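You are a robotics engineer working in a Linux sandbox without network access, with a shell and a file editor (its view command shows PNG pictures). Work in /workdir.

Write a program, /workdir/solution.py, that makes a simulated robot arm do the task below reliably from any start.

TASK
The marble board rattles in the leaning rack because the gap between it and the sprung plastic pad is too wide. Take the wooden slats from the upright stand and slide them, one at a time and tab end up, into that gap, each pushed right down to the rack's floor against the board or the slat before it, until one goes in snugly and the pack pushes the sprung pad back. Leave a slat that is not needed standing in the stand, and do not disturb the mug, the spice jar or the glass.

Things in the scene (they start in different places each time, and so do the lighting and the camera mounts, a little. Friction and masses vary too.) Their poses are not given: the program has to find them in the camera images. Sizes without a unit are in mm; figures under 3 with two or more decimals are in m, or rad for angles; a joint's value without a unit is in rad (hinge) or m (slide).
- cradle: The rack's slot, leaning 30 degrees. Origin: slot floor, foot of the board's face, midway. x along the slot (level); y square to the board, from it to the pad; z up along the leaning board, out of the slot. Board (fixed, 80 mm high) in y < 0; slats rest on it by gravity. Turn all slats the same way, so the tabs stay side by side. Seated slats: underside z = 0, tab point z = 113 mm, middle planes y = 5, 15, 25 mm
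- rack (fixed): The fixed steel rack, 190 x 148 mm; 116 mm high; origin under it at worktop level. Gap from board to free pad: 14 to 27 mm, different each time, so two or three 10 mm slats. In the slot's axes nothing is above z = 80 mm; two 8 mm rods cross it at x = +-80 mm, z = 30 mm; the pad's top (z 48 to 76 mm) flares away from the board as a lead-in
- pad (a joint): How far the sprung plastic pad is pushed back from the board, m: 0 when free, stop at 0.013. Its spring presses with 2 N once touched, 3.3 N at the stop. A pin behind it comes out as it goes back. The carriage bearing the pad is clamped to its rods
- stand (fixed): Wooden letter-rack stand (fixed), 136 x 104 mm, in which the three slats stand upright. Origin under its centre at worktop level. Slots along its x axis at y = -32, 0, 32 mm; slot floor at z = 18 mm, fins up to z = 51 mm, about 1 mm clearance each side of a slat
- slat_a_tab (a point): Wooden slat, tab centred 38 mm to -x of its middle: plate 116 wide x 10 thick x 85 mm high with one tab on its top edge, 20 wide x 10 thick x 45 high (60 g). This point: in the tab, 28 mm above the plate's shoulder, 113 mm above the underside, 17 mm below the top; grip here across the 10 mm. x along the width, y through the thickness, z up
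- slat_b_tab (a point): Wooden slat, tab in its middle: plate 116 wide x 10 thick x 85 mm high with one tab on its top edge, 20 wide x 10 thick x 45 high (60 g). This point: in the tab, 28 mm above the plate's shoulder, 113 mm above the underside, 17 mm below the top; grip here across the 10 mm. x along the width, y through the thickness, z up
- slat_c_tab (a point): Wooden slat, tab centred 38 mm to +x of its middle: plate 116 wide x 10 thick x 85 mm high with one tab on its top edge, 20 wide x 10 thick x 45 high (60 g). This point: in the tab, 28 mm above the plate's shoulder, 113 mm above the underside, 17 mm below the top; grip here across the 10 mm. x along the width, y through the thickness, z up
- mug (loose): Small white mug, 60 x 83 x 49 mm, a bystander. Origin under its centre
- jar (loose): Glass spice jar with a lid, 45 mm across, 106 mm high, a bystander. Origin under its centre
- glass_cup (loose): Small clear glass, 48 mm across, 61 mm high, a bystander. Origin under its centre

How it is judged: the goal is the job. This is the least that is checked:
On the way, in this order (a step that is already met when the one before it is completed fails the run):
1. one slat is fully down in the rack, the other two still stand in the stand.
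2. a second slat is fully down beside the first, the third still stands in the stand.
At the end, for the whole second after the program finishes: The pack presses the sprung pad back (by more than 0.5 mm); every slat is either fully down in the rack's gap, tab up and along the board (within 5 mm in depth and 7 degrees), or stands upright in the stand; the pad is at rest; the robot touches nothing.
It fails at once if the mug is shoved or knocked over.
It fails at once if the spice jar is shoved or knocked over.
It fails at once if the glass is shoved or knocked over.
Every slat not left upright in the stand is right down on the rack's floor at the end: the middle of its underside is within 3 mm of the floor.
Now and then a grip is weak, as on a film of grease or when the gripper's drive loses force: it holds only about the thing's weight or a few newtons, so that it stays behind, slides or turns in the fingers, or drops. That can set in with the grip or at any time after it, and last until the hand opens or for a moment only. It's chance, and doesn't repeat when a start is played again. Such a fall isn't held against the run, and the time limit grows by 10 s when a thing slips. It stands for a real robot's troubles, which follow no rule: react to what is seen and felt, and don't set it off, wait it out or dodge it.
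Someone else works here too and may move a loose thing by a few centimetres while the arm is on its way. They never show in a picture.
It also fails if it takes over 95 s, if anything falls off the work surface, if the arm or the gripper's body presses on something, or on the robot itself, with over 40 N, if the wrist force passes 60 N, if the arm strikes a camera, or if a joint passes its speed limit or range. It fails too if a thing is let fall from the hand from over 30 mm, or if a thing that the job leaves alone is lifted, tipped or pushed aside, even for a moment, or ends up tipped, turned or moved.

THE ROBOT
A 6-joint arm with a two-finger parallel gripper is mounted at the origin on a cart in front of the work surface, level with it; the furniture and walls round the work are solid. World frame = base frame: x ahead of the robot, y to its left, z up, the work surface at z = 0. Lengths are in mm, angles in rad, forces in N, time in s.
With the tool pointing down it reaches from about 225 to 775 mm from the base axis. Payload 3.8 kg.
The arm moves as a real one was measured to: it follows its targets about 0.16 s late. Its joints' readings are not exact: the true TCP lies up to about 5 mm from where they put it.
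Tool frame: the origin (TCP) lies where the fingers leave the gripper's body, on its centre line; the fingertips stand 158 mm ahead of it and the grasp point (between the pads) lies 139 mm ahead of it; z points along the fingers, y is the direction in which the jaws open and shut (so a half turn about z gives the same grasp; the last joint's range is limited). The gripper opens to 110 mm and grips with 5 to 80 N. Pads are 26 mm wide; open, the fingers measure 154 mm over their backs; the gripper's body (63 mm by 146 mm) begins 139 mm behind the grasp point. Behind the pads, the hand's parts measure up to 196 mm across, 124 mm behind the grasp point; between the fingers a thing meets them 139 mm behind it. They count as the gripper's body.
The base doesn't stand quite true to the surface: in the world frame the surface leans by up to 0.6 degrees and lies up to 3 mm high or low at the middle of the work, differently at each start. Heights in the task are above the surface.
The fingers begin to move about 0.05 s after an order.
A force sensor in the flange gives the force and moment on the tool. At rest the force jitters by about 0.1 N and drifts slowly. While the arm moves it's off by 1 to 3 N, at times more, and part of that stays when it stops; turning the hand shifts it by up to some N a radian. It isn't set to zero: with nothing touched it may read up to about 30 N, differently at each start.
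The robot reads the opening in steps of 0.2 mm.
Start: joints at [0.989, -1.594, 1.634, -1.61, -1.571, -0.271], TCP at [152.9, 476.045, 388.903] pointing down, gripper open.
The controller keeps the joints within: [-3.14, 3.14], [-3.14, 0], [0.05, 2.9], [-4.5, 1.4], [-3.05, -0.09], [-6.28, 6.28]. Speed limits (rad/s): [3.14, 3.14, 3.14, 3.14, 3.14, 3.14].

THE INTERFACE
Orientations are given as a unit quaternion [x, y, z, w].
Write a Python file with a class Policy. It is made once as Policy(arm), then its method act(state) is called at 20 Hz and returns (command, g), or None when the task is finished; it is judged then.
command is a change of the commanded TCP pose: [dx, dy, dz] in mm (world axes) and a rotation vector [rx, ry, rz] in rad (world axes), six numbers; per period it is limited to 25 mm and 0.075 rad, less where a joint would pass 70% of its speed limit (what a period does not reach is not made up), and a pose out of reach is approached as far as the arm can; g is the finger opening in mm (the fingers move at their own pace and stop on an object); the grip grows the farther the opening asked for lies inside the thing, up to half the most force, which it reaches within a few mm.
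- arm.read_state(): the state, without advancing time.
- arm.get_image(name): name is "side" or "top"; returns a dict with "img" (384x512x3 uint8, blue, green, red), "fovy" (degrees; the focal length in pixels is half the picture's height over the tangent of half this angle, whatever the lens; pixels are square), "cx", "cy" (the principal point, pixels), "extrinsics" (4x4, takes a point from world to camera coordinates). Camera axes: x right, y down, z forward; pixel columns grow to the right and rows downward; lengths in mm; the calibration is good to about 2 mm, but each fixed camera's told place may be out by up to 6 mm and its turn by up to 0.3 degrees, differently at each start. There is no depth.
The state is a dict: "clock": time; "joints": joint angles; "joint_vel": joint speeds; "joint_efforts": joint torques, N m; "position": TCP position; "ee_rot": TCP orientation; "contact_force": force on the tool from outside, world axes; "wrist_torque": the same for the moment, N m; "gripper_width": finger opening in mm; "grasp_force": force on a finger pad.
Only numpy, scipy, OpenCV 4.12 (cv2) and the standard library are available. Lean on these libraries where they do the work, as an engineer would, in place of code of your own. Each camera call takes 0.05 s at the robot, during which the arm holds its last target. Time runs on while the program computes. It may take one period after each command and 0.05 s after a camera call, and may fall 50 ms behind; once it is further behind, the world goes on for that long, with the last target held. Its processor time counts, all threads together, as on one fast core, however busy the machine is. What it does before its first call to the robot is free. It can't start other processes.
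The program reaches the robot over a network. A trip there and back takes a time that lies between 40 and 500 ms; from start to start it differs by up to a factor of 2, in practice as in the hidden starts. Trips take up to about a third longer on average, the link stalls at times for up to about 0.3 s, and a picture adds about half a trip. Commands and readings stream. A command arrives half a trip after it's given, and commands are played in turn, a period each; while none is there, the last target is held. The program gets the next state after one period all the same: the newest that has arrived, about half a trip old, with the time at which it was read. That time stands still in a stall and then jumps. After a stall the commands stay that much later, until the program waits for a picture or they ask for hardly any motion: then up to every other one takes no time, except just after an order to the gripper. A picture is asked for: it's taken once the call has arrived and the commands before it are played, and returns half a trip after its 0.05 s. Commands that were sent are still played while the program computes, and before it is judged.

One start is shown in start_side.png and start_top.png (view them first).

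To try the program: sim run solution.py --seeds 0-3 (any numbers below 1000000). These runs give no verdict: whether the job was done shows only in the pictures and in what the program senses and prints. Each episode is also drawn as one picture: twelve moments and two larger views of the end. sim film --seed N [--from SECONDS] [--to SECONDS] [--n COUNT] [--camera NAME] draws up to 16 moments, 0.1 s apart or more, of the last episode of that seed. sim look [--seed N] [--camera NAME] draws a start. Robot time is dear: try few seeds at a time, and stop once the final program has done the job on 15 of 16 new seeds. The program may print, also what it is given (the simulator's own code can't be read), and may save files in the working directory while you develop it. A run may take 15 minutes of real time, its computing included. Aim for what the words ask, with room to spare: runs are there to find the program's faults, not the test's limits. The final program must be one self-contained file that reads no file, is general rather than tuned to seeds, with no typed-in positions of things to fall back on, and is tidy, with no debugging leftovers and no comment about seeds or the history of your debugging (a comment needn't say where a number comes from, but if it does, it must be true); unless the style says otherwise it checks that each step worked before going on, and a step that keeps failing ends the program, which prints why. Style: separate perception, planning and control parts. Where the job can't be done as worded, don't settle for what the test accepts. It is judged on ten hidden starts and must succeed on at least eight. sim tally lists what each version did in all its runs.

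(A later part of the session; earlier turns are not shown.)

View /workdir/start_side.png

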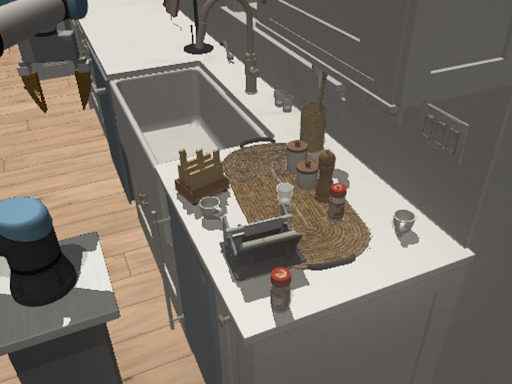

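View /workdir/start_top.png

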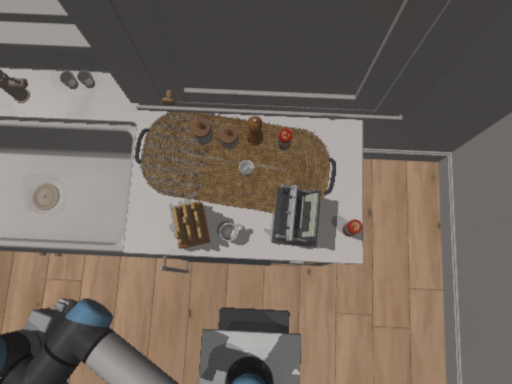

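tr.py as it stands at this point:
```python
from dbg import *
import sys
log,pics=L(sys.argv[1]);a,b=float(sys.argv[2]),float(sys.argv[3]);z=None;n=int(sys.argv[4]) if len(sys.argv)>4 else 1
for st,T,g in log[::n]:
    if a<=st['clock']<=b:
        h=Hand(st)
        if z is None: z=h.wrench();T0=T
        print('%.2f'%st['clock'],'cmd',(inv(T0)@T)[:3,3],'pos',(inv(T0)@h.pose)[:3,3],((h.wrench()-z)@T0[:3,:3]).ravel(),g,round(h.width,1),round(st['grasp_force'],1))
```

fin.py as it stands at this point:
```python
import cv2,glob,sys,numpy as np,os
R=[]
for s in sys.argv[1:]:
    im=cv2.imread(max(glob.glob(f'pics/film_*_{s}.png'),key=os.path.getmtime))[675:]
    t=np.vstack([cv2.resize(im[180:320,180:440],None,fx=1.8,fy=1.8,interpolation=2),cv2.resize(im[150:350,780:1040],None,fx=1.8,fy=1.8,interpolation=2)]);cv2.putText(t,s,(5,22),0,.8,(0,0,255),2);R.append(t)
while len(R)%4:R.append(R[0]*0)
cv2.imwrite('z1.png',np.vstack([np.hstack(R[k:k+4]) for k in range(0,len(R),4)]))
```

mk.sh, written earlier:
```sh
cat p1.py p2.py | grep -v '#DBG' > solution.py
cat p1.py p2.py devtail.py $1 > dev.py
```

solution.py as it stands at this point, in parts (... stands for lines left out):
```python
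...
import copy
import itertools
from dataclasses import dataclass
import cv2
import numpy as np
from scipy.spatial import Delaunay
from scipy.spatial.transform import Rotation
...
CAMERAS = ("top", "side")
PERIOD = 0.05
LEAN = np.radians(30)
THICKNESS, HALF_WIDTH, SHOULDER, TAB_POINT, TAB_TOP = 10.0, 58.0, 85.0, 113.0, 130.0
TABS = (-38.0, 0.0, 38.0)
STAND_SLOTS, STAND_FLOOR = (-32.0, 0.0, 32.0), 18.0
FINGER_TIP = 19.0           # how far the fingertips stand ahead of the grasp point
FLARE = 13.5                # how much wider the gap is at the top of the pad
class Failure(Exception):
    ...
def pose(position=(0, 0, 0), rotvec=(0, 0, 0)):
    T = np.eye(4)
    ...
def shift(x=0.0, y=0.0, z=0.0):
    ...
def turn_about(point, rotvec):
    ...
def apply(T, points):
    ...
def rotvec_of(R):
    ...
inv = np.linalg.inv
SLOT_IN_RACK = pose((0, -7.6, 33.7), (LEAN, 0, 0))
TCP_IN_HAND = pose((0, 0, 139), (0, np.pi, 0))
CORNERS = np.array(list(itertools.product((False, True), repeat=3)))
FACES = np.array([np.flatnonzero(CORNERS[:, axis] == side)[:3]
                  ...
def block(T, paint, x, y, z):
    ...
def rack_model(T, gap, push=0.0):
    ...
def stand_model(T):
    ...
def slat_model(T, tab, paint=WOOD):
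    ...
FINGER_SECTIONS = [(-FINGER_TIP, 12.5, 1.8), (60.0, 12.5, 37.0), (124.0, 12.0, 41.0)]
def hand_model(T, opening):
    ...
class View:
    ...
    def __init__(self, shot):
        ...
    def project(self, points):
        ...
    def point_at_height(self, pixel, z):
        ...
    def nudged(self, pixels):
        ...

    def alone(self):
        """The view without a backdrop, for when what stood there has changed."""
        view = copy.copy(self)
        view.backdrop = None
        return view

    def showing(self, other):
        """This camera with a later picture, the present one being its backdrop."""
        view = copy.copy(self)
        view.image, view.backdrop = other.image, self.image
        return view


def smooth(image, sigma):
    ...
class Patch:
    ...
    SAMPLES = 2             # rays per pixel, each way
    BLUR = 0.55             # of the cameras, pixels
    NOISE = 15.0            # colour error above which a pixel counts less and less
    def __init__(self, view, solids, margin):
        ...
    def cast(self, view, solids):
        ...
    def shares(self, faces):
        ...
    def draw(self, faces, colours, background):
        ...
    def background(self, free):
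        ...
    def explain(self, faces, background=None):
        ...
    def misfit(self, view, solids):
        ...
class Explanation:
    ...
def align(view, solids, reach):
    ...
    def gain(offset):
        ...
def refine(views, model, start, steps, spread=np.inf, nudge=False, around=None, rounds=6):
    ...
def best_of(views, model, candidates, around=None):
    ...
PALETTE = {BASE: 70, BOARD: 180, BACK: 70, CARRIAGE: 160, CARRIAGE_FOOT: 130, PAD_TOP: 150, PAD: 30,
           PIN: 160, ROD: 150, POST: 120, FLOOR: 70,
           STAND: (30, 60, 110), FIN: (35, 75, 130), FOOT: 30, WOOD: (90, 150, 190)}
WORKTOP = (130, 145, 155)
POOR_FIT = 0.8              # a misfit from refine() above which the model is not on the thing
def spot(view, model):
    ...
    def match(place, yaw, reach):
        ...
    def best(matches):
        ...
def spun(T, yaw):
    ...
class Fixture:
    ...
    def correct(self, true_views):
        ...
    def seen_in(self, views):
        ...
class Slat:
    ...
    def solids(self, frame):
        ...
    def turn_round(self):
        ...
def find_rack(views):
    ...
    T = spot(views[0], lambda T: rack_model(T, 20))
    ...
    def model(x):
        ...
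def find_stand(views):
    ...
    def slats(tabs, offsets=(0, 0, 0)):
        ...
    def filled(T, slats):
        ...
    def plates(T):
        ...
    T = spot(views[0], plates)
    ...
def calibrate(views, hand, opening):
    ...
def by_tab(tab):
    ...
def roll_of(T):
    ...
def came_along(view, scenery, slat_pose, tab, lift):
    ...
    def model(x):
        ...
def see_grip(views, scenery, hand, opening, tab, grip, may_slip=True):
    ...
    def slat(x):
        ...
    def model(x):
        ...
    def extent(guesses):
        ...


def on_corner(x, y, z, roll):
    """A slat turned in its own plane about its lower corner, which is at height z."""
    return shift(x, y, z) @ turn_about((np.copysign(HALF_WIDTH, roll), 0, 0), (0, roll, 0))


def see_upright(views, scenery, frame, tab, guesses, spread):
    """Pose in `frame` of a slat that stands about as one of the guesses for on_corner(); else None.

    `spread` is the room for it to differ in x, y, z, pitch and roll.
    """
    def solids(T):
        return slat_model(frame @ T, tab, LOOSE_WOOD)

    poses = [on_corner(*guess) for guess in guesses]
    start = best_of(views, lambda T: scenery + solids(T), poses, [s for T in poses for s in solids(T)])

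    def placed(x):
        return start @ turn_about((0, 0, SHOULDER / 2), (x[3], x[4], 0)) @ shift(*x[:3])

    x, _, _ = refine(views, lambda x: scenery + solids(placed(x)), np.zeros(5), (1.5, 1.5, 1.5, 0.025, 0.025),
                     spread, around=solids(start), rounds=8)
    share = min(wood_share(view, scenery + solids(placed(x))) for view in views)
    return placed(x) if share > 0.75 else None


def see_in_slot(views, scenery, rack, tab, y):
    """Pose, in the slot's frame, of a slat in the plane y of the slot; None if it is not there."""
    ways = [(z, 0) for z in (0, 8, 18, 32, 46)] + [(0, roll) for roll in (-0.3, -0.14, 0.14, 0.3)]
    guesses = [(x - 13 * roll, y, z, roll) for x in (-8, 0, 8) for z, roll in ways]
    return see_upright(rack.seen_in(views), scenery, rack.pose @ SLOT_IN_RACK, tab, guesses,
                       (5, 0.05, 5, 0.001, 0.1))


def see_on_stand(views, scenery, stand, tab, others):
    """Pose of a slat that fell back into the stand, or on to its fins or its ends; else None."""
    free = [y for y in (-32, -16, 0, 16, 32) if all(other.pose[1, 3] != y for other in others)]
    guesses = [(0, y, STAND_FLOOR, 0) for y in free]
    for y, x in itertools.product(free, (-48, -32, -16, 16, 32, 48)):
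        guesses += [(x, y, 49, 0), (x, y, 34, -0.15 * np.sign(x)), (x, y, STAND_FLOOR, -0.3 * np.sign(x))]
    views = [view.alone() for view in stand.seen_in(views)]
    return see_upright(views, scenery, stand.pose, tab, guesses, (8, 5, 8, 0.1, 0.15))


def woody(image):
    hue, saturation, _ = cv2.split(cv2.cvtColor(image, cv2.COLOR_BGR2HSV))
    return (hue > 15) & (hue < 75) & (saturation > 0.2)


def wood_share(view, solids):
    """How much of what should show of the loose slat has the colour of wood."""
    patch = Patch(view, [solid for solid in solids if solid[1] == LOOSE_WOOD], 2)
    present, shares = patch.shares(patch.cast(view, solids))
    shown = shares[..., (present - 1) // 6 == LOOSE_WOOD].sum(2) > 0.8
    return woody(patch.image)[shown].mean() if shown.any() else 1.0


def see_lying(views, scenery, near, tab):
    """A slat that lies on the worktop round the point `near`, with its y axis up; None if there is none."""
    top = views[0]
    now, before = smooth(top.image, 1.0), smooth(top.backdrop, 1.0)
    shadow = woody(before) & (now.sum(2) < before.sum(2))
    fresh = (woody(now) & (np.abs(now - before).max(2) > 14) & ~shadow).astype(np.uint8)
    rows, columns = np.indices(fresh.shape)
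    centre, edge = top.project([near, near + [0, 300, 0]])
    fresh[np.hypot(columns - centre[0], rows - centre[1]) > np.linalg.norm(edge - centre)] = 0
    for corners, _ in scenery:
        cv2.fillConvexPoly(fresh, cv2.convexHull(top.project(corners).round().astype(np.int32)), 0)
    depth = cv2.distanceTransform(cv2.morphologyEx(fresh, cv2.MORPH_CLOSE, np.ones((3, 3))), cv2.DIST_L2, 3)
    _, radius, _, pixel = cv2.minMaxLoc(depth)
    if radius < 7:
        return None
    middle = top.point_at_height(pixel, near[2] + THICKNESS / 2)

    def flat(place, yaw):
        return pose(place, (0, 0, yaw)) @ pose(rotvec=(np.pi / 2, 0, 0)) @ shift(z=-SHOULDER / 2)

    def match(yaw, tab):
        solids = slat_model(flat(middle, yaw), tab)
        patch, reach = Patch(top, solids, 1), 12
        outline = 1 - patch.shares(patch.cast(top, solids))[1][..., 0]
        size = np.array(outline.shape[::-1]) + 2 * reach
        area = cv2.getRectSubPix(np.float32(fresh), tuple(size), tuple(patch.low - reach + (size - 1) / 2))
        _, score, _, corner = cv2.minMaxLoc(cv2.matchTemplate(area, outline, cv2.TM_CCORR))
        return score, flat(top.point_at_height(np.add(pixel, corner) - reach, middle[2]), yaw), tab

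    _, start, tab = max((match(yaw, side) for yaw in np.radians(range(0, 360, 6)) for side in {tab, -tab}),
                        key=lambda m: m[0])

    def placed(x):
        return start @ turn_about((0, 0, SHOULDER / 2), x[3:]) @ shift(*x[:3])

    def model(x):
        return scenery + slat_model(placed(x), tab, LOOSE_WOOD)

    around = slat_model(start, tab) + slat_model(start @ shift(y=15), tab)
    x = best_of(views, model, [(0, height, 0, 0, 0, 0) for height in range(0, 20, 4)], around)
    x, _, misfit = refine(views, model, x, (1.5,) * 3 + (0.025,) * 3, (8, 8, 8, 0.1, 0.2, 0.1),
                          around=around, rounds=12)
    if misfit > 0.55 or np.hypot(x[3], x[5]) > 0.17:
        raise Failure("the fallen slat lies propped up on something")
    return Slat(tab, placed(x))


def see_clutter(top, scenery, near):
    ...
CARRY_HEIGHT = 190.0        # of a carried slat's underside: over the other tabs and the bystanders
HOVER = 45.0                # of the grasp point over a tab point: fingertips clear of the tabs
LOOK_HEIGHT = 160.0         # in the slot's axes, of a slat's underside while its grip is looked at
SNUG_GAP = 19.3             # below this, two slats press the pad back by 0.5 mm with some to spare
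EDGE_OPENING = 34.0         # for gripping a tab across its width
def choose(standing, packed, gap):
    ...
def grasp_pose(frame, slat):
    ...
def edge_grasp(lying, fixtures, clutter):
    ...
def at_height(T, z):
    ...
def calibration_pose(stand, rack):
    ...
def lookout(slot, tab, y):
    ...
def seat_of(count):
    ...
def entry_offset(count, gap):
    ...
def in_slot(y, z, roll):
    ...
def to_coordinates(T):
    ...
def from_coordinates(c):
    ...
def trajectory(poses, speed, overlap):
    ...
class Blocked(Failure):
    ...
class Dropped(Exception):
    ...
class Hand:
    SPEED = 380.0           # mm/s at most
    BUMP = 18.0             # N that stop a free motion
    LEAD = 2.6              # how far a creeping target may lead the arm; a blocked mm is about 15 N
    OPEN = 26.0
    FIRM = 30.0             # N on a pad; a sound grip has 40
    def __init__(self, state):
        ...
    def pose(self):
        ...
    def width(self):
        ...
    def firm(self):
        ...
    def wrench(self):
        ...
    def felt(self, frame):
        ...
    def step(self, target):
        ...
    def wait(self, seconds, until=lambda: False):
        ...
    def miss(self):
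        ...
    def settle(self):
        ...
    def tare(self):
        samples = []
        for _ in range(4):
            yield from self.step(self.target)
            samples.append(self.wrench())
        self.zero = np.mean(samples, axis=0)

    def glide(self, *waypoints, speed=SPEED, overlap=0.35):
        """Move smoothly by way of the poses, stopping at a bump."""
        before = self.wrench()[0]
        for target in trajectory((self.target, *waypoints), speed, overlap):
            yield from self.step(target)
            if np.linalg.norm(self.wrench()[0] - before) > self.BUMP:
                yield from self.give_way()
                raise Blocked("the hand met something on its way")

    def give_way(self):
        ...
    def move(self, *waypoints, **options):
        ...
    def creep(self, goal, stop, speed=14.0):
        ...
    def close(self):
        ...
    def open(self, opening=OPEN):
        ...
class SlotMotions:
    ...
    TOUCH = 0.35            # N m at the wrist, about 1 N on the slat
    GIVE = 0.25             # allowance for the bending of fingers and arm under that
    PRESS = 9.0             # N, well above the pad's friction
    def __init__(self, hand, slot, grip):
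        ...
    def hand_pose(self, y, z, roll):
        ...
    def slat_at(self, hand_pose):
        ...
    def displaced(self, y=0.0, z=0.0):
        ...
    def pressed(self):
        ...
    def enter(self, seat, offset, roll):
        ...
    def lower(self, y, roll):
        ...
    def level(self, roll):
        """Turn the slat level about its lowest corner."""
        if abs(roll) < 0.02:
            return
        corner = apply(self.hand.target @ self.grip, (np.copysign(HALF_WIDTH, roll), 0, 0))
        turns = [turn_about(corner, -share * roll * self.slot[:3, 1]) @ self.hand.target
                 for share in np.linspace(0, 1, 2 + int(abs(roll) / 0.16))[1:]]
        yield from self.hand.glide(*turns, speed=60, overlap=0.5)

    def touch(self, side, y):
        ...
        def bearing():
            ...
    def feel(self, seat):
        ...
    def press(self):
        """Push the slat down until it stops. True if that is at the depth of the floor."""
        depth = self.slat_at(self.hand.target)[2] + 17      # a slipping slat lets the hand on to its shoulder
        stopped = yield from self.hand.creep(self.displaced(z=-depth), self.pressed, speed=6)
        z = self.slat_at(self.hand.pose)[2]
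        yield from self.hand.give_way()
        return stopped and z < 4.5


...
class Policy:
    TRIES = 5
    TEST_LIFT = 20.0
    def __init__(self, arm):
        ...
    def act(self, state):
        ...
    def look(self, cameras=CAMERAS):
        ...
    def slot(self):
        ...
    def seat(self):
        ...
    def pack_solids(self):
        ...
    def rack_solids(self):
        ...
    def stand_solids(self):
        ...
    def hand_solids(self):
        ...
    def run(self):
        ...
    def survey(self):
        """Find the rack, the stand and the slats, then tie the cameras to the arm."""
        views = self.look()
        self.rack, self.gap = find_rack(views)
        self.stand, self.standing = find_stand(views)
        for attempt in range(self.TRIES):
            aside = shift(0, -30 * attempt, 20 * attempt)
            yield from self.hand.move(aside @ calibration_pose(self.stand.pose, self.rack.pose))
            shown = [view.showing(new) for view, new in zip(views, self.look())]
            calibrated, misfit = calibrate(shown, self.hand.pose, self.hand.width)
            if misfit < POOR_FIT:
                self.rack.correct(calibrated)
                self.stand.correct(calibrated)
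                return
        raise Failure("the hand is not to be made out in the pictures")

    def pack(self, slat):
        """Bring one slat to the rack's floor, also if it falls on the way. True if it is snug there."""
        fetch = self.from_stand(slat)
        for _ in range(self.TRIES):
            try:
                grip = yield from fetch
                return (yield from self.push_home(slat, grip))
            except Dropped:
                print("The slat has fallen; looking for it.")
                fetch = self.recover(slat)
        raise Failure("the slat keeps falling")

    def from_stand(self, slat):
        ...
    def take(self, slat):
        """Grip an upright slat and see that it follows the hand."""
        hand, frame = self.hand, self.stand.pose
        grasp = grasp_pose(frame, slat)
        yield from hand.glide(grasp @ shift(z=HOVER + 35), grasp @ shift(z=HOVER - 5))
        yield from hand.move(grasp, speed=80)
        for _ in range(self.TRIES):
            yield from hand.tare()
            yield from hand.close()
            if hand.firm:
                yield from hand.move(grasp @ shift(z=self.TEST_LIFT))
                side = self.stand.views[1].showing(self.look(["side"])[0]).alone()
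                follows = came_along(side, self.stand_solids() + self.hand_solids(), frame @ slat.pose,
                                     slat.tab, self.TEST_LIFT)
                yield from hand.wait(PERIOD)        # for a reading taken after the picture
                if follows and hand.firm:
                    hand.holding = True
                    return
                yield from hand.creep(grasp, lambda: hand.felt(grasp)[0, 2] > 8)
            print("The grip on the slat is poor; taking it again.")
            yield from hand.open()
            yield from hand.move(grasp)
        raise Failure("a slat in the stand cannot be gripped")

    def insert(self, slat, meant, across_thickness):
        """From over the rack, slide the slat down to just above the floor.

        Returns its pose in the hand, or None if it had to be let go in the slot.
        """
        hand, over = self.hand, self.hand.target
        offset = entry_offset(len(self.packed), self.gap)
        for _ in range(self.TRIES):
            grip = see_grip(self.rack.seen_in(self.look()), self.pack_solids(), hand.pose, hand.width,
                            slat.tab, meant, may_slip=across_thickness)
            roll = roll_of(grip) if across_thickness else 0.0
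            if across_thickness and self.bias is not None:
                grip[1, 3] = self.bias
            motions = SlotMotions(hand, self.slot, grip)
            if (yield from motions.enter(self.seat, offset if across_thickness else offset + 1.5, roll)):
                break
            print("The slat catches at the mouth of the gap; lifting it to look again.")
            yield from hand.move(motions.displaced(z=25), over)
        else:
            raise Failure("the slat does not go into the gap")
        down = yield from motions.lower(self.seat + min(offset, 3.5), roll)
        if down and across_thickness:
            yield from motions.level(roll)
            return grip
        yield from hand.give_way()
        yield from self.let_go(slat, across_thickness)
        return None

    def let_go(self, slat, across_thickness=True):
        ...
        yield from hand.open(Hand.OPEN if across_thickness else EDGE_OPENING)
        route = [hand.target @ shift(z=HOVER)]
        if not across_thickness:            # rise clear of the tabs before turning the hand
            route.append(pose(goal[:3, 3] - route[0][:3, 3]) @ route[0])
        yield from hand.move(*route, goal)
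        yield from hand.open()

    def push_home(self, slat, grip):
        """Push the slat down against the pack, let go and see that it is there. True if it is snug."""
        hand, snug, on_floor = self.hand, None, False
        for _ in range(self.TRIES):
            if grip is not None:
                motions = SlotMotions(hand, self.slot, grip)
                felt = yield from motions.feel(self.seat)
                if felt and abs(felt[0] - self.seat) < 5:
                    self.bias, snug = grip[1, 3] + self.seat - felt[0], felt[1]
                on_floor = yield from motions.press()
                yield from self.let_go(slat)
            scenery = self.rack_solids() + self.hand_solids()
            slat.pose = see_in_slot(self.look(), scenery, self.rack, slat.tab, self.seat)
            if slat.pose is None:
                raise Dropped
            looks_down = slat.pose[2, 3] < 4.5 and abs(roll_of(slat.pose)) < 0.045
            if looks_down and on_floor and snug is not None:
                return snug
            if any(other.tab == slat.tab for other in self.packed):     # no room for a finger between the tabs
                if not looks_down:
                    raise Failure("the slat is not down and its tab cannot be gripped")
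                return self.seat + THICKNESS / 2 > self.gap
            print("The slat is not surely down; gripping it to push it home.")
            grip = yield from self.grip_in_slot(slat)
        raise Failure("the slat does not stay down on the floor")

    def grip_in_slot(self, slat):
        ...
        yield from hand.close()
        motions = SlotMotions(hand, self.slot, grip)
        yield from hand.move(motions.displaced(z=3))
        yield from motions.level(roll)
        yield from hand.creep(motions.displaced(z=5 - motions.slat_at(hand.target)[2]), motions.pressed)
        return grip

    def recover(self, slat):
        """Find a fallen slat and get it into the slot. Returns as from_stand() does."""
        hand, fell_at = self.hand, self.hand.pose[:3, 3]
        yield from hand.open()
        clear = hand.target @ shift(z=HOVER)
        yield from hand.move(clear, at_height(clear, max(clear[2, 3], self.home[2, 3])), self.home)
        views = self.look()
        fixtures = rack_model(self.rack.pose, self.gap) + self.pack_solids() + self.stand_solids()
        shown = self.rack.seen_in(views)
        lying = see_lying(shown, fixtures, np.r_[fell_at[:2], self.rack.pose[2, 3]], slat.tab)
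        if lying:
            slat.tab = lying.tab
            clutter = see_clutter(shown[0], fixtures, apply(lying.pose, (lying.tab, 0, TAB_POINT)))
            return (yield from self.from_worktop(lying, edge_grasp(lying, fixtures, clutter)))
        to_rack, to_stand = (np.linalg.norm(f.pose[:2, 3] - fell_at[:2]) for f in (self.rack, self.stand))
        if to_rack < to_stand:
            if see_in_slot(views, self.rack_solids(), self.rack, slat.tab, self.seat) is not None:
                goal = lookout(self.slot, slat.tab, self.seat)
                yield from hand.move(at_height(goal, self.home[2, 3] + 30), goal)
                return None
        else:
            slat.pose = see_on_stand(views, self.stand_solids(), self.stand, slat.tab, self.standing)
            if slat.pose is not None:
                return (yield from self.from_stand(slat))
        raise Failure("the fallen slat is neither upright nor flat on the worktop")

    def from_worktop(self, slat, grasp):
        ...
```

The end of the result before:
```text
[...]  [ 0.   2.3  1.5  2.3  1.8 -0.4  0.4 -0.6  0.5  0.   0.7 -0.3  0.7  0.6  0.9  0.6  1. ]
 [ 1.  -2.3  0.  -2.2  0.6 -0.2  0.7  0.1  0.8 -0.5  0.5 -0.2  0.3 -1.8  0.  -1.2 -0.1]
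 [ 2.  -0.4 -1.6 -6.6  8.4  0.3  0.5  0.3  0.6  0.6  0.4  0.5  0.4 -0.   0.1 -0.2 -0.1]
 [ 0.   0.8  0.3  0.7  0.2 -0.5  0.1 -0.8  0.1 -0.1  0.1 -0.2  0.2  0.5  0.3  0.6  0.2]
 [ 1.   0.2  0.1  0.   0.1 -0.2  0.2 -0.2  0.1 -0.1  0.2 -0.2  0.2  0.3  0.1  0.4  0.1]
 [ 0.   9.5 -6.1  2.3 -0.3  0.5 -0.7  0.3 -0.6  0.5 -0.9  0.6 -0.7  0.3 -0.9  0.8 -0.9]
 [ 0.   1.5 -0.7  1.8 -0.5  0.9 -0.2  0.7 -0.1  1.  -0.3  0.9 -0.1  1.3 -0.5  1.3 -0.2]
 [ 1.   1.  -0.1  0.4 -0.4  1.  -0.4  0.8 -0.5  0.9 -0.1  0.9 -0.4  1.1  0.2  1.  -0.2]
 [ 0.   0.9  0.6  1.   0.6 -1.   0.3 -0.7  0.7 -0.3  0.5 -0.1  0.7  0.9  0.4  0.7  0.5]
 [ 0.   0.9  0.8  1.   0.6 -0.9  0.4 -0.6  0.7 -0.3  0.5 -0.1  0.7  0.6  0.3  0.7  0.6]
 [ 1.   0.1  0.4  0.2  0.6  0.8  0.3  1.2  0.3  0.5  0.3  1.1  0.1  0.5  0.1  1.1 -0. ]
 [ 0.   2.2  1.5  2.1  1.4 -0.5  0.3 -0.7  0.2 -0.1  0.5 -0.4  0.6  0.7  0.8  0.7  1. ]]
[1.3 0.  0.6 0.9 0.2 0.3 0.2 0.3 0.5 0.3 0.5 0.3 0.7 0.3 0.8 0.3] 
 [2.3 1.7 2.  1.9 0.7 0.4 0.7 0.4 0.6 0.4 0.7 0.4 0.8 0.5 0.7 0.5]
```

```bash
cd /workdir; python3 - <<'E'
s=open('p1.py').read()
s=s.replace('''    def showing(self''','''    def unshaded(self):
        """The view in colours that keep the hue but little of the brightness, so that shadows fade."""
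        def convert(image):
            total = image.sum(2, keepdims=True) + 20
            return 600 * image / total + 20 * np.log(total)

        view = copy.copy(self)
        view.image, view.backdrop = convert(self.image), convert(self.backdrop)
        return view

    def showing(self''')
open('p1.py','w').write(s)
s=open('p2.py').read()
def rep(a,b):
    global s
    assert s.count(a)==1,a
    s=s.replace(a,b)
rep('''guesses, spread):
    """Pose in `frame` of a slat that stands about as one of the guesses for on_corner(); else None.
''','''guesses, spread):
    """Pose in `frame` of a slat that stands about as one of the guesses for on_corner().
''')
rep('''    share = min(wood_share(view, scenery + solids(placed(x))) for view in views)
''','')
rep(", share) #DBG",") #DBG")
rep("    return placed(x) if share > 0.75 else None","    return placed(x)")
rep('''    return see_upright(rack.seen_in(views), scenery, rack.pose @ SLOT_IN_RACK, tab, guesses,
                       (5, 0.05, 5, 0.001, 0.1))''','''    views, slot = rack.seen_in(views), rack.pose @ SLOT_IN_RACK
    T = see_upright([view.unshaded() for view in views], scenery, slot, tab, guesses, (5, 0.05, 5, 0.001, 0.1))
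    return T if is_wood(views, scenery, slot @ T, tab) else None''')
rep('''    return see_upright(views, scenery, stand.pose, tab, guesses, (8, 5, 8, 0.1, 0.15))''','''    T = see_upright(views, scenery, stand.pose, tab, guesses, (8, 5, 8, 0.1, 0.15))
    return T if is_wood(views, scenery, stand.pose @ T, tab) else None


def is_down(T):
    """Whether a slat that see_in_slot() gave lies level on the floor."""
    return T is not None and T[2, 3] < 3 and abs(roll_of(T)) < 0.04''')
a=s.index("def wood_share");b=s.index("def see_lying")
s=s[:a]+'''def is_wood(views, scenery, T, tab):
    """Whether most of what should show of a slat at T has the colour of wood."""
    slat = slat_model(T, tab, LOOSE_WOOD)
    for view in views:
        patch = Patch(view, slat, 2)
        present, shares = patch.shares(patch.cast(view, scenery + slat))
        shown = shares[..., (present - 1) // 6 == LOOSE_WOOD].sum(2) > 0.8
        if woody(patch.image)[shown].sum() < 0.7 * shown.sum():
            return False
    return True


'''+s[b:]
rep("speed=SPEED, overlap=0.35):","speed=SPEED, overlap=0.35, bump=BUMP):")
rep("before) > self.BUMP:","before) > bump:")
rep('''        """Turn the slat level about its lowest corner."""
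        if abs(roll) < 0.02:
            return
''','''        """Turn the slat level about its lowest corner. False if it is stopped on the way."""
        if abs(roll) < 0.02:
            return True
''')
rep('''        yield from self.hand.glide(*turns, speed=60, overlap=0.5)
''','''        try:
            yield from self.hand.glide(*turns, speed=45, overlap=0.5, bump=self.PRESS)
        except Blocked:
            return False
        return True
''')
rep('''        if down and across_thickness:
            yield from motions.level(roll)
            return grip
''','''        if down and across_thickness and (yield from motions.level(roll)):
            return grip
''')
rep('''        for _ in range(self.TRIES):
            yield from hand.tare()
            yield from hand.close()
            if hand.firm:''','''        for attempt in range(self.TRIES):
            yield from hand.tare()
            yield from hand.close()
            if hand.firm:''')
rep("                if follows and hand.firm:","                if hand.firm and (follows or attempt >= 2):     # the look over the rack checks it again")
a=s.index("    def push_home");b=s.index("    def recover")
s=s[:a]+'''    def inspect(self, slat):
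        """Where the slat stands in the slot. If it is not plainly down, the arm is taken out of the light."""
        T = see_in_slot(self.look(), self.rack_solids() + self.hand_solids(), self.rack, slat.tab, self.seat)
        if not is_down(T) and np.linalg.norm(self.hand.target - self.home) > 1:
            yield from self.hand.move(self.home)
            T = see_in_slot(self.look(), self.rack_solids(), self.rack, slat.tab, self.seat)
        if T is None:
            raise Dropped
        return T

    def push_home(self, slat, grip):
        """Push the slat down against the pack, let go and see that it is there. True if it is snug."""
        snug, floor_felt = None, 0
        for _ in range(self.TRIES):
            if grip is not None:
                motions = SlotMotions(self.hand, self.slot, grip)
                felt = yield from motions.feel(self.seat)
                if felt and abs(felt[0] - self.seat) < 5:
                    self.bias, snug = grip[1, 3] + self.seat - felt[0], felt[1]
                floor_felt = floor_felt + 1 if (yield from motions.press()) else 0
                yield from self.let_go(slat)
            slat.pose = yield from self.inspect(slat)
            if snug is not None and floor_felt >= (1 if is_down(slat.pose) else 3):
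                return snug
            if any(other.tab == slat.tab for other in self.packed):     # no room for a finger between the tabs
                if not is_down(slat.pose):
                    raise Failure("the slat is not down and its tab cannot be gripped")
                return self.seat + THICKNESS / 2 > self.gap
            print("The slat is not surely down; gripping it to push it home.")
            grip = yield from self.grip_in_slot(slat)
        raise Failure("the slat does not stay down on the floor")

    def grip_in_slot(self, slat):
        """Grip a slat that stands in the slot and bring it level just above the floor."""
        if is_down(slat.pose):
            slat.pose = shift(*slat.pose[:3, 3])
        hand, roll = self.hand, roll_of(slat.pose)
        grip = shift(y=self.bias or 0.0) @ by_tab(slat.tab)
        grasp = self.slot @ slat.pose @ inv(grip)
        yield from hand.glide(grasp @ shift(z=110), grasp @ shift(z=HOVER))
        yield from hand.move(grasp, speed=60, bump=SlotMotions.PRESS)
        yield from hand.tare()
        yield from hand.close()
        motions = SlotMotions(hand, self.slot, grip)
        yield from hand.move(motions.displaced(z=5))
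        yield from motions.level(roll)
        yield from hand.creep(motions.displaced(z=5 - motions.slat_at(hand.target)[2]), motions.pressed)
        return grip

'''+s[b:]
rep('''                goal = lookout(self.slot, slat.tab, self.seat)
                yield from hand.move(at_height(goal, self.home[2, 3] + 30), goal)
''','')
open('p2.py','w').write(s)
E
cat > inj5.py <<'E'
def inject(s,g):
    h=s.hand;t=h.state['clock']
    if s.id==63097:
        q=(inv(s.slot)@h.pose)[:3,3] if s.rack else None
        if h.holding and len(s.packed)==1 and not hasattr(s,'t0') and q[2]<113+45 and abs(q[1])<30: s.t0=t;h.holding=False;s.script=s.cut()
    return g
def cut(s):
    slat=s.cur;yield from s.hand.wait(.5);yield from s.let_go(slat)
    print('snug',(yield from s.push_home(slat,None)))
_pk0=_P.pack
def pack(s,slat):
    s.cur=slat;return (yield from _pk0(s,slat))
_P.pack=pack;_P.cut=cut
E
sh mk.sh inj5.py; awk 'length>120' solution.py; sim run dev.py --seeds 206,5 | grep -v -e printed -e drawn
```

```text
seed 206: ran (45.64 s, 1.25 s of it while the program computed)
  peaks (forces smoothed over 0.04 s; joint_speed as a share of its limit): {'wrist_N': 18.57, 'joint_speed': 0.4}
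      0.0 id 278345
      3.8 gap 15.86 cal 0.19 rack [ 548.06 -107.1    -6.97] stand [514.69 205.74  -8.75]
      8.0 along 1.82 -0.58
     10.2 grip 9.21 11.64
     10.2 The grip on the slat is poor; taking it again.
     12.1 along 1.08 1.19
     15.3 held [ 1.03  1.17 -1.24 -0.46  0.73] 0.32 0.26
     22.9 felt 7.54 None 40.0
     23.7 press True 2.01 [-2.54  0.55 10.01] 40.0
     25.2 upright [-0.27  5.    0.7 ] [-0.01 -0.68  0.  ]
     25.2 Slat 1 is down, clear of the pad.
     30.4 along -0.37 0.81
     33.4 held [ 1.47  0.89 -0.28 -0.23  0.23] 0.76 0.22
     41.5 felt 14.77 -0.04 40.0
     42.3 press True 2.44 [-3.34  1.44 12.24] 40.01
     43.9 upright [ 0.02 15.    1.19] [-0.   -0.59  0.  ]
     43.9 Slat 2 is down, against the pad.
     43.9 Done: 2 slats press the pad back in a gap of 15.9 mm.
seed 5: ran (47.34 s, 1.45 s of it while the program computed)
  peaks (forces smoothed over 0.04 s; joint_speed as a share of its limit): {'wrist_N': 57.42, 'joint_speed': 0.4}
      0.0 id 63097
      4.3 gap 14.68 cal 0.31 rack [544.83 -81.74  -6.93] stand [471.06 220.95  -5.64]
      8.5 along 0.17 -0.04
     11.6 held [ 0.13 -0.31 -1.   -0.49  0.97] 0.66 0.4
     19.7 felt 8.03 None 40.0
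     20.6 press True 1.54 [-1.57  1.73  9.8 ] 40.0
     22.2 upright [-0.44  5.    1.08] [-0.02  0.12  0.  ]
     22.2 Slat 1 is down, clear of the pad.
     27.3 along -0.1 0.04
     30.4 held [ 0.82  0.08 -2.11 -0.09  1.3 ] 1.09 0.32
     37.5 upright [-1.21 15.   -0.7 ] [0.01 0.25 0.  ]
     37.5 The slat is not surely down; gripping it to push it home.
     42.4 felt 14.58 -0.32 40.0
     45.1 press True -9.05 [-1.71  4.51 10.04] 48.39
     45.9 Stopped: the hand met something on its way
2 run
```

```bash
cd /workdir; python3 tr.py 63097 40.4 44.6 4;python3 tr.py 63097 44.6 46 1; sim film --seed 5 --from 44.8 --to 46.2 --n 6 --camera top
```

```text
40.44 cmd [0. 0. 0.] pos [-0.01 -0.01  0.01] [0. 0. 0. 0. 0. 0.] 0.0 26.0 0.0
40.62 cmd [0. 0. 0.] pos [-0.   -0.05  0.  ] [ 0.18 -1.29 -0.53 -0.45 -0.04 -0.02] 0.0 8.6 29.2
40.84 cmd [ 0.  -0.   3.3] pos [-0.03 -0.22  0.  ] [ 0.17 -1.81 -0.55 -0.65 -0.1  -0.03] 0.0 8.0 40.0
41.05 cmd [ 0. -0.  5.] pos [-0.15 -0.27  0.98] [-0.23 -2.58 -1.47 -0.87  0.   -0.02] 0.0 8.0 40.0
41.24 cmd [ 0. -0.  5.] pos [-0.06 -0.3   4.43] [ 0.22 -2.27 -1.68 -0.84 -0.04 -0.  ] 0.0 8.0 40.0
41.45 cmd [ 0.  -1.5  5.7] pos [-0.05 -0.29  4.94] [ 0.51 -1.97 -1.93 -0.89 -0.12  0.01] 0.0 8.0 40.0
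41.64 cmd [ 0.   -3.25  5.7 ] pos [-0.06 -0.65  5.45] [ 0.5   0.73 -3.04  0.29 -0.01 -0.02] 0.0 8.0 40.0
41.85 cmd [ 0.   -1.25  5.7 ] pos [-0.05 -1.77  5.46] [-1.04  6.41  0.24  2.63  0.36 -0.02] 0.0 8.3 40.0
42.04 cmd [0.   0.75 5.7 ] pos [-0.02 -1.44  5.42] [-0.11  3.84 -2.25  1.76  0.03 -0.03] 0.0 8.2 40.0
42.24 cmd [0.  1.4 5.7] pos [-0.06 -0.37  5.57] [-0.16 -2.44 -2.23 -0.73 -0.05 -0.04] 0.0 8.0 40.0
42.44 cmd [ 0.   -0.42  5.4 ] pos [-0.08  1.01  5.7 ] [-0.52 -3.8  -1.92 -1.18 -0.   -0.05] 0.0 8.0 40.0
42.64 cmd [ 0.   -0.42  4.2 ] pos [-0.07 -0.33  5.68] [-1.1  -2.52  0.33 -0.72  0.16 -0.09] 0.0 8.0 40.0
42.85 cmd [ 0.   -0.42  3.  ] pos [ 0.01 -0.46  4.8 ] [-0.98 -1.09  0.15 -0.1   0.07 -0.07] 0.0 8.0 40.0
43.04 cmd [ 0.   -0.42  1.8 ] pos [ 0.01 -0.48  3.71] [-0.58 -0.43 -0.26 -0.07  0.04 -0.08] 0.0 8.0 40.0
43.25 cmd [ 0.   -0.42  0.6 ] pos [ 0.01 -0.47  2.45] [-0.51 -0.77  0.3  -0.05  0.03 -0.06] 0.0 8.0 40.0
43.44 cmd [ 0.   -0.42 -0.6 ] pos [ 0.01 -0.47  1.31] [-0.21 -0.46 -0.12  0.01  0.03 -0.06] 0.0 8.0 40.0
43.62 cmd [ 0.   -0.42 -1.8 ] pos [ 0.02 -0.46  0.21] [-0.34 -0.74  0.4   0.02  0.03 -0.06] 0.0 8.0 40.0
43.83 cmd [ 0.   -0.42 -3.  ] pos [ 0.02 -0.44 -0.99] [-0.23 -0.36  0.28  0.02  0.03 -0.07] 0.0 8.0 40.0
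44.05 cmd [ 0.   -0.42 -4.2 ] pos [ 0.02 -0.45 -2.34] [-0.89 -0.33  0.99  0.03  0.03 -0.07] 0.0 8.0 40.0
44.24 cmd [ 0.   -0.42 -5.4 ] pos [ 0.01 -0.43 -3.51] [-0.19 -1.03  0.82  0.03 -0.01 -0.06] 0.0 8.0 40.0
44.44 cmd [ 0.   -0.42 -6.6 ] pos [ 0.02 -0.42 -4.69] [-0.28 -0.69  0.47  0.03 -0.   -0.06] 0.0 8.0 40.0
44.64 cmd [0. 0. 0.] pos [ 0.02 -0.    1.91] [0. 0. 0. 0. 0. 0.] 0.0 8.0 40.0
44.69 cmd [ 0.   0.  -0.3] pos [ 0.03 -0.    1.61] [ 0.19 -0.27 -0.54  0.02  0.   -0.01] 0.0 8.0 40.1
44.75 cmd [ 0.   0.  -0.6] pos [ 0.04 -0.    1.28] [ 0.37 -0.63  0.18  0.05  0.02 -0.01] 0.0 8.0 40.7
44.80 cmd [ 0.   0.  -0.9] pos [0.05 0.01 1.01] [ 0.16  0.1   1.08  0.12  0.07 -0.03] 0.0 8.0 41.4
44.84 cmd [ 0.   0.  -1.2] pos [0.07 0.01 0.79] [ 0.08  0.55  1.97  0.19  0.11 -0.02] 0.0 8.0 42.2
44.89 cmd [ 0.   0.  -1.5] pos [0.09 0.04 0.56] [-0.52  0.57  2.73  0.32  0.17 -0.03] 0.0 8.0 43.1
44.94 cmd [ 0.   0.  -1.8] pos [0.13 0.05 0.33] [-0.94  1.44  3.66  0.45  0.24 -0.04] 0.0 8.0 44.1
45.00 cmd [ 0.   0.  -2.1] pos [0.17 0.08 0.06] [-1.02  1.58  4.91  0.6   0.35 -0.05] 0.0 8.0 45.3
45.05 cmd [ 0.   0.  -2.4] pos [ 0.2   0.1  -0.15] [-1.6   2.32  6.28  0.75  0.42 -0.04] 0.0 8.0 46.4
45.09 cmd [ 0.  -0.  -2.7] pos [ 0.24  0.12 -0.33] [-1.68  3.38  7.15  0.92  0.48 -0.05] 0.0 8.0 47.3
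45.14 cmd [ 0.28  0.16 -0.55] pos [ 0.28  0.16 -0.55] [-1.79  4.2   9.04  1.1   0.52 -0.02] 0.0 8.0 48.4
45.19 cmd [ 0.28  0.16 -0.55] pos [ 0.32  0.19 -0.75] [-2.42  4.28 10.22  1.23  0.6  -0.03] 26.0 8.0 49.6
45.25 cmd [ 0.28  0.16 -0.55] pos [ 0.37  0.24 -1.  ] [-2.33  5.15 11.44  1.48  0.67 -0.03] 26.0 8.0 50.9
45.29 cmd [ 0.28  0.16 -0.55] pos [ 0.41  0.27 -1.18] [-1.81  5.8  11.52  1.68  0.68 -0.02] 26.0 8.0 51.6
45.34 cmd [ 0.28  0.16 -0.55] pos [ 0.42  0.33 -1.15] [-1.99  5.08  9.13  1.46  0.6  -0.04] 26.0 8.0 50.7
45.39 cmd [ 0.28  0.16 -0.55] pos [ 0.47  1.57 -1.01] [-7.01 42.89 17.17 13.92  2.47 -0.01] 26.0 14.6 24.1
45.43 cmd [ 0.28  0.16 -0.55] pos [ 0.57  4.16 -0.99] [-9.99 51.51 17.94 17.07  3.57 -0.03] 26.0 21.0 28.5
45.49 cmd [0.28 0.16 0.57] pos [ 0.58  5.55 -0.86] [-10.16  53.62  16.9   17.92   3.6   -0.05] 26.0 24.2 29.3
45.55 cmd [0.27 0.16 3.8 ] pos [ 0.58  5.97 -0.83] [-10.57  53.96  15.9   17.97   3.55  -0.06] 26.0 25.1 29.3
45.59 cmd [0.27 0.16 8.84] pos [ 0.6   6.07 -0.8 ] [-10.29  53.39  15.58  17.92   3.45  -0.05] 26.0 25.2 29.2
45.65 cmd [ 0.26  0.17 15.17] pos [ 0.61  6.14 -0.79] [-10.01  53.05  14.94  17.87   3.39  -0.05] 26.0 25.4 29.1
45.70 cmd [ 0.25  0.17 22.18] pos [ 0.56  6.17 -0.66] [-8.73 51.5  11.26 17.53  2.99 -0.04] 26.0 25.4 27.7
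45.70 cmd [ 0.24  0.17 29.17] pos [ 0.56  6.17 -0.66] [-8.73 51.5  11.26 17.53  2.99 -0.04] 26.0 25.4 27.7
45.78 cmd [ 0.35  3.01 15.08] pos [0.47 5.85 1.  ] [-1.03 40.63 -3.12 13.92  0.55  0.03] 26.0 25.5 18.4
45.83 cmd [0.47 5.85 1.  ] pos [0.33 2.77 4.38] [ 0.15 -0.59 -2.15 -0.32  0.03  0.05] 26.0 25.8 0.0
45.90 cmd [0.47 5.85 1.  ] pos [0.33 0.59 9.74] [ 0.11  0.51 -1.32 -0.07  0.04  0.04] 26.0 26.0 0.0
picture: /workdir/pics/part_1_5.png
```

```bash
cd /workdir; python3 - <<'E'
s=open('p2.py').read()
a=s.index('        """Push the slat down until it stops.');b=s.index("        stopped = yield from self.hand.creep(self.displaced(z=-depth)")
s=s[:a]+'''        """Push the slat down until it stops. True if that is at the depth of the floor.

        A slipping grip never stops, and the fingertips would wedge between the slats: they are kept above them.
        """
        tips = apply(inv(self.slot) @ self.hand.target, [(x, 0, -FINGER_TIP) for x in (-13, 13)])
        depth = max(tips[:, 2].min() - SHOULDER - 4, 0)
'''+s[b:]
open('p2.py','w').write(s)
E
cat > inj6.py <<'E'
_pr=SlotMotions.press
def press(m):
    m.hand.n=getattr(m.hand,'n',0)+1
    if m.hand.n==2: m.hand.opening=9.9
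    return (yield from _pr(m))
SlotMotions.press=press
E
sh mk.sh inj6.py; awk 'length>120' solution.py; sim run dev.py --seeds 5 | grep -v -e printed -e drawn
```

```text
seed 5: ran (52.52 s, 1.92 s of it while the program computed)
  peaks (forces smoothed over 0.04 s; joint_speed as a share of its limit): {'wrist_N': 19.03, 'joint_speed': 0.4}
      0.0 id 63097
      4.6 gap 14.68 cal 0.31 rack [544.77 -81.62  -6.98] stand [470.98 221.08  -5.67]
      8.9 along 0.01 -0.04
     12.1 held [ 0.04 -0.21 -1.22 -0.43  1.11] 0.63 0.4
     20.2 felt 8.12 None 40.0
     21.1 press True 1.53 [-1.48  0.94 10.04] 40.0
     22.7 upright [-0.36  5.    1.03] [-0.02  0.14  0.  ]
     22.7 Slat 1 is down, clear of the pad.
     27.8 along -0.34 0.04
     30.7 held [ 0.71  0.14 -2.17 -0.    1.35] 0.97 0.32
     39.4 felt 14.66 -0.14 40.0
     41.4 press False -4.85 [ 0.44 -0.4   3.32] 1.44
     43.1 upright [-1.09 15.    2.1 ] [-0.01 -0.17  0.  ]
     43.1 The slat is not surely down; gripping it to push it home.
     48.1 felt 14.95 -0.16 40.0
     49.0 press True 1.93 [-3.35  0.07 11.26] 40.01
     50.6 upright [-1.17 15.    2.07] [-0.01 -0.09  0.  ]
     50.6 Slat 2 is down, against the pad.
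     50.6 Done: 2 slats press the pad back in a gap of 14.7 mm.
1 run
```

```bash
cd /workdir; sed -i 's/T\[2, 3\] < 3 and/T[2, 3] < 3.5 and/' p2.py; sh mk.sh; md5sum solution.py; sim run solution.py --seeds 300-307 | grep -v -e printed -e drawn; python3 fin.py 300 301 302 303 304 305 306 307
```

View /workdir/z1.png

```text
90ad1c10a906dd96eddad4102c083e4d  solution.py
seed 300: ran (43.33 s, 1.31 s of it while the program computed)
  peaks (forces smoothed over 0.04 s; joint_speed as a share of its limit): {'wrist_N': 16.36, 'joint_speed': 0.43}
    Slat 1 is down, clear of the pad.
    Slat 2 is down, against the pad.
    Done: 2 slats press the pad back in a gap of 19.3 mm.
seed 301: ran (45.17 s, 1.28 s of it while the program computed)
  peaks (forces smoothed over 0.04 s; joint_speed as a share of its limit): {'wrist_N': 18.44, 'joint_speed': 0.41}
    Slat 1 is down, clear of the pad.
    Slat 2 is down, against the pad.
    Done: 2 slats press the pad back in a gap of 15.7 mm.
seed 302: ran (65.62 s, 1.95 s of it while the program computed)
  peaks (forces smoothed over 0.04 s; joint_speed as a share of its limit): {'wrist_N': 17.38, 'joint_speed': 0.41}
    Slat 1 is down, clear of the pad.
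    Slat 2 is down, clear of the pad.
    The grip on the slat is poor; taking it again.
    Slat 3 is down, clear of the pad.
    Stopped: all three slats are in and the pad is still free
seed 303: ran (66.33 s, 1.77 s of it while the program computed)
  peaks (forces smoothed over 0.04 s; joint_speed as a share of its limit): {'wrist_N': 18.97, 'joint_speed': 0.4}
    Slat 1 is down, clear of the pad.
    Slat 2 is down, clear of the pad.
    The grip on the slat is poor; taking it again.
    The grip on the slat is poor; taking it again.
    Slat 3 is down, against the pad.
    Done: 3 slats press the pad back in a gap of 26.2 mm.
seed 304: ran (41.67 s, 1.24 s of it while the program computed)
  peaks (forces smoothed over 0.04 s; joint_speed as a share of its limit): {'wrist_N': 15.88, 'joint_speed': 0.41}
    Slat 1 is down, clear of the pad.
    Slat 2 is down, against the pad.
    Done: 2 slats press the pad back in a gap of 17.2 mm.
seed 305: ran (44.5 s, 1.73 s of it while the program computed)
  peaks (forces smoothed over 0.04 s; joint_speed as a share of its limit): {'wrist_N': 18.49, 'joint_speed': 0.39}
    Slat 1 is down, clear of the pad.
    Slat 2 is down, against the pad.
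    Done: 2 slats press the pad back in a gap of 16.0 mm.
seed 306: ran (44.38 s, 1.43 s of it while the program computed)
  peaks (forces smoothed over 0.04 s; joint_speed as a share of its limit): {'wrist_N': 21.91, 'joint_speed': 0.42}
    Slat 1 is down, clear of the pad.
    Slat 2 is down, against the pad.
    Done: 2 slats press the pad back in a gap of 16.2 mm.
seed 307: ran (61.42 s, 2.3 s of it while the program computed)
  peaks (forces smoothed over 0.04 s; joint_speed as a share of its limit): {'wrist_N': 15.22, 'joint_speed': 0.4}
    Slat 1 is down, clear of the pad.
    Slat 2 is down, clear of the pad.
    Slat 3 is down, against the pad.
    Done: 3 slats press the pad back in a gap of 25.1 mm.
8 run
```

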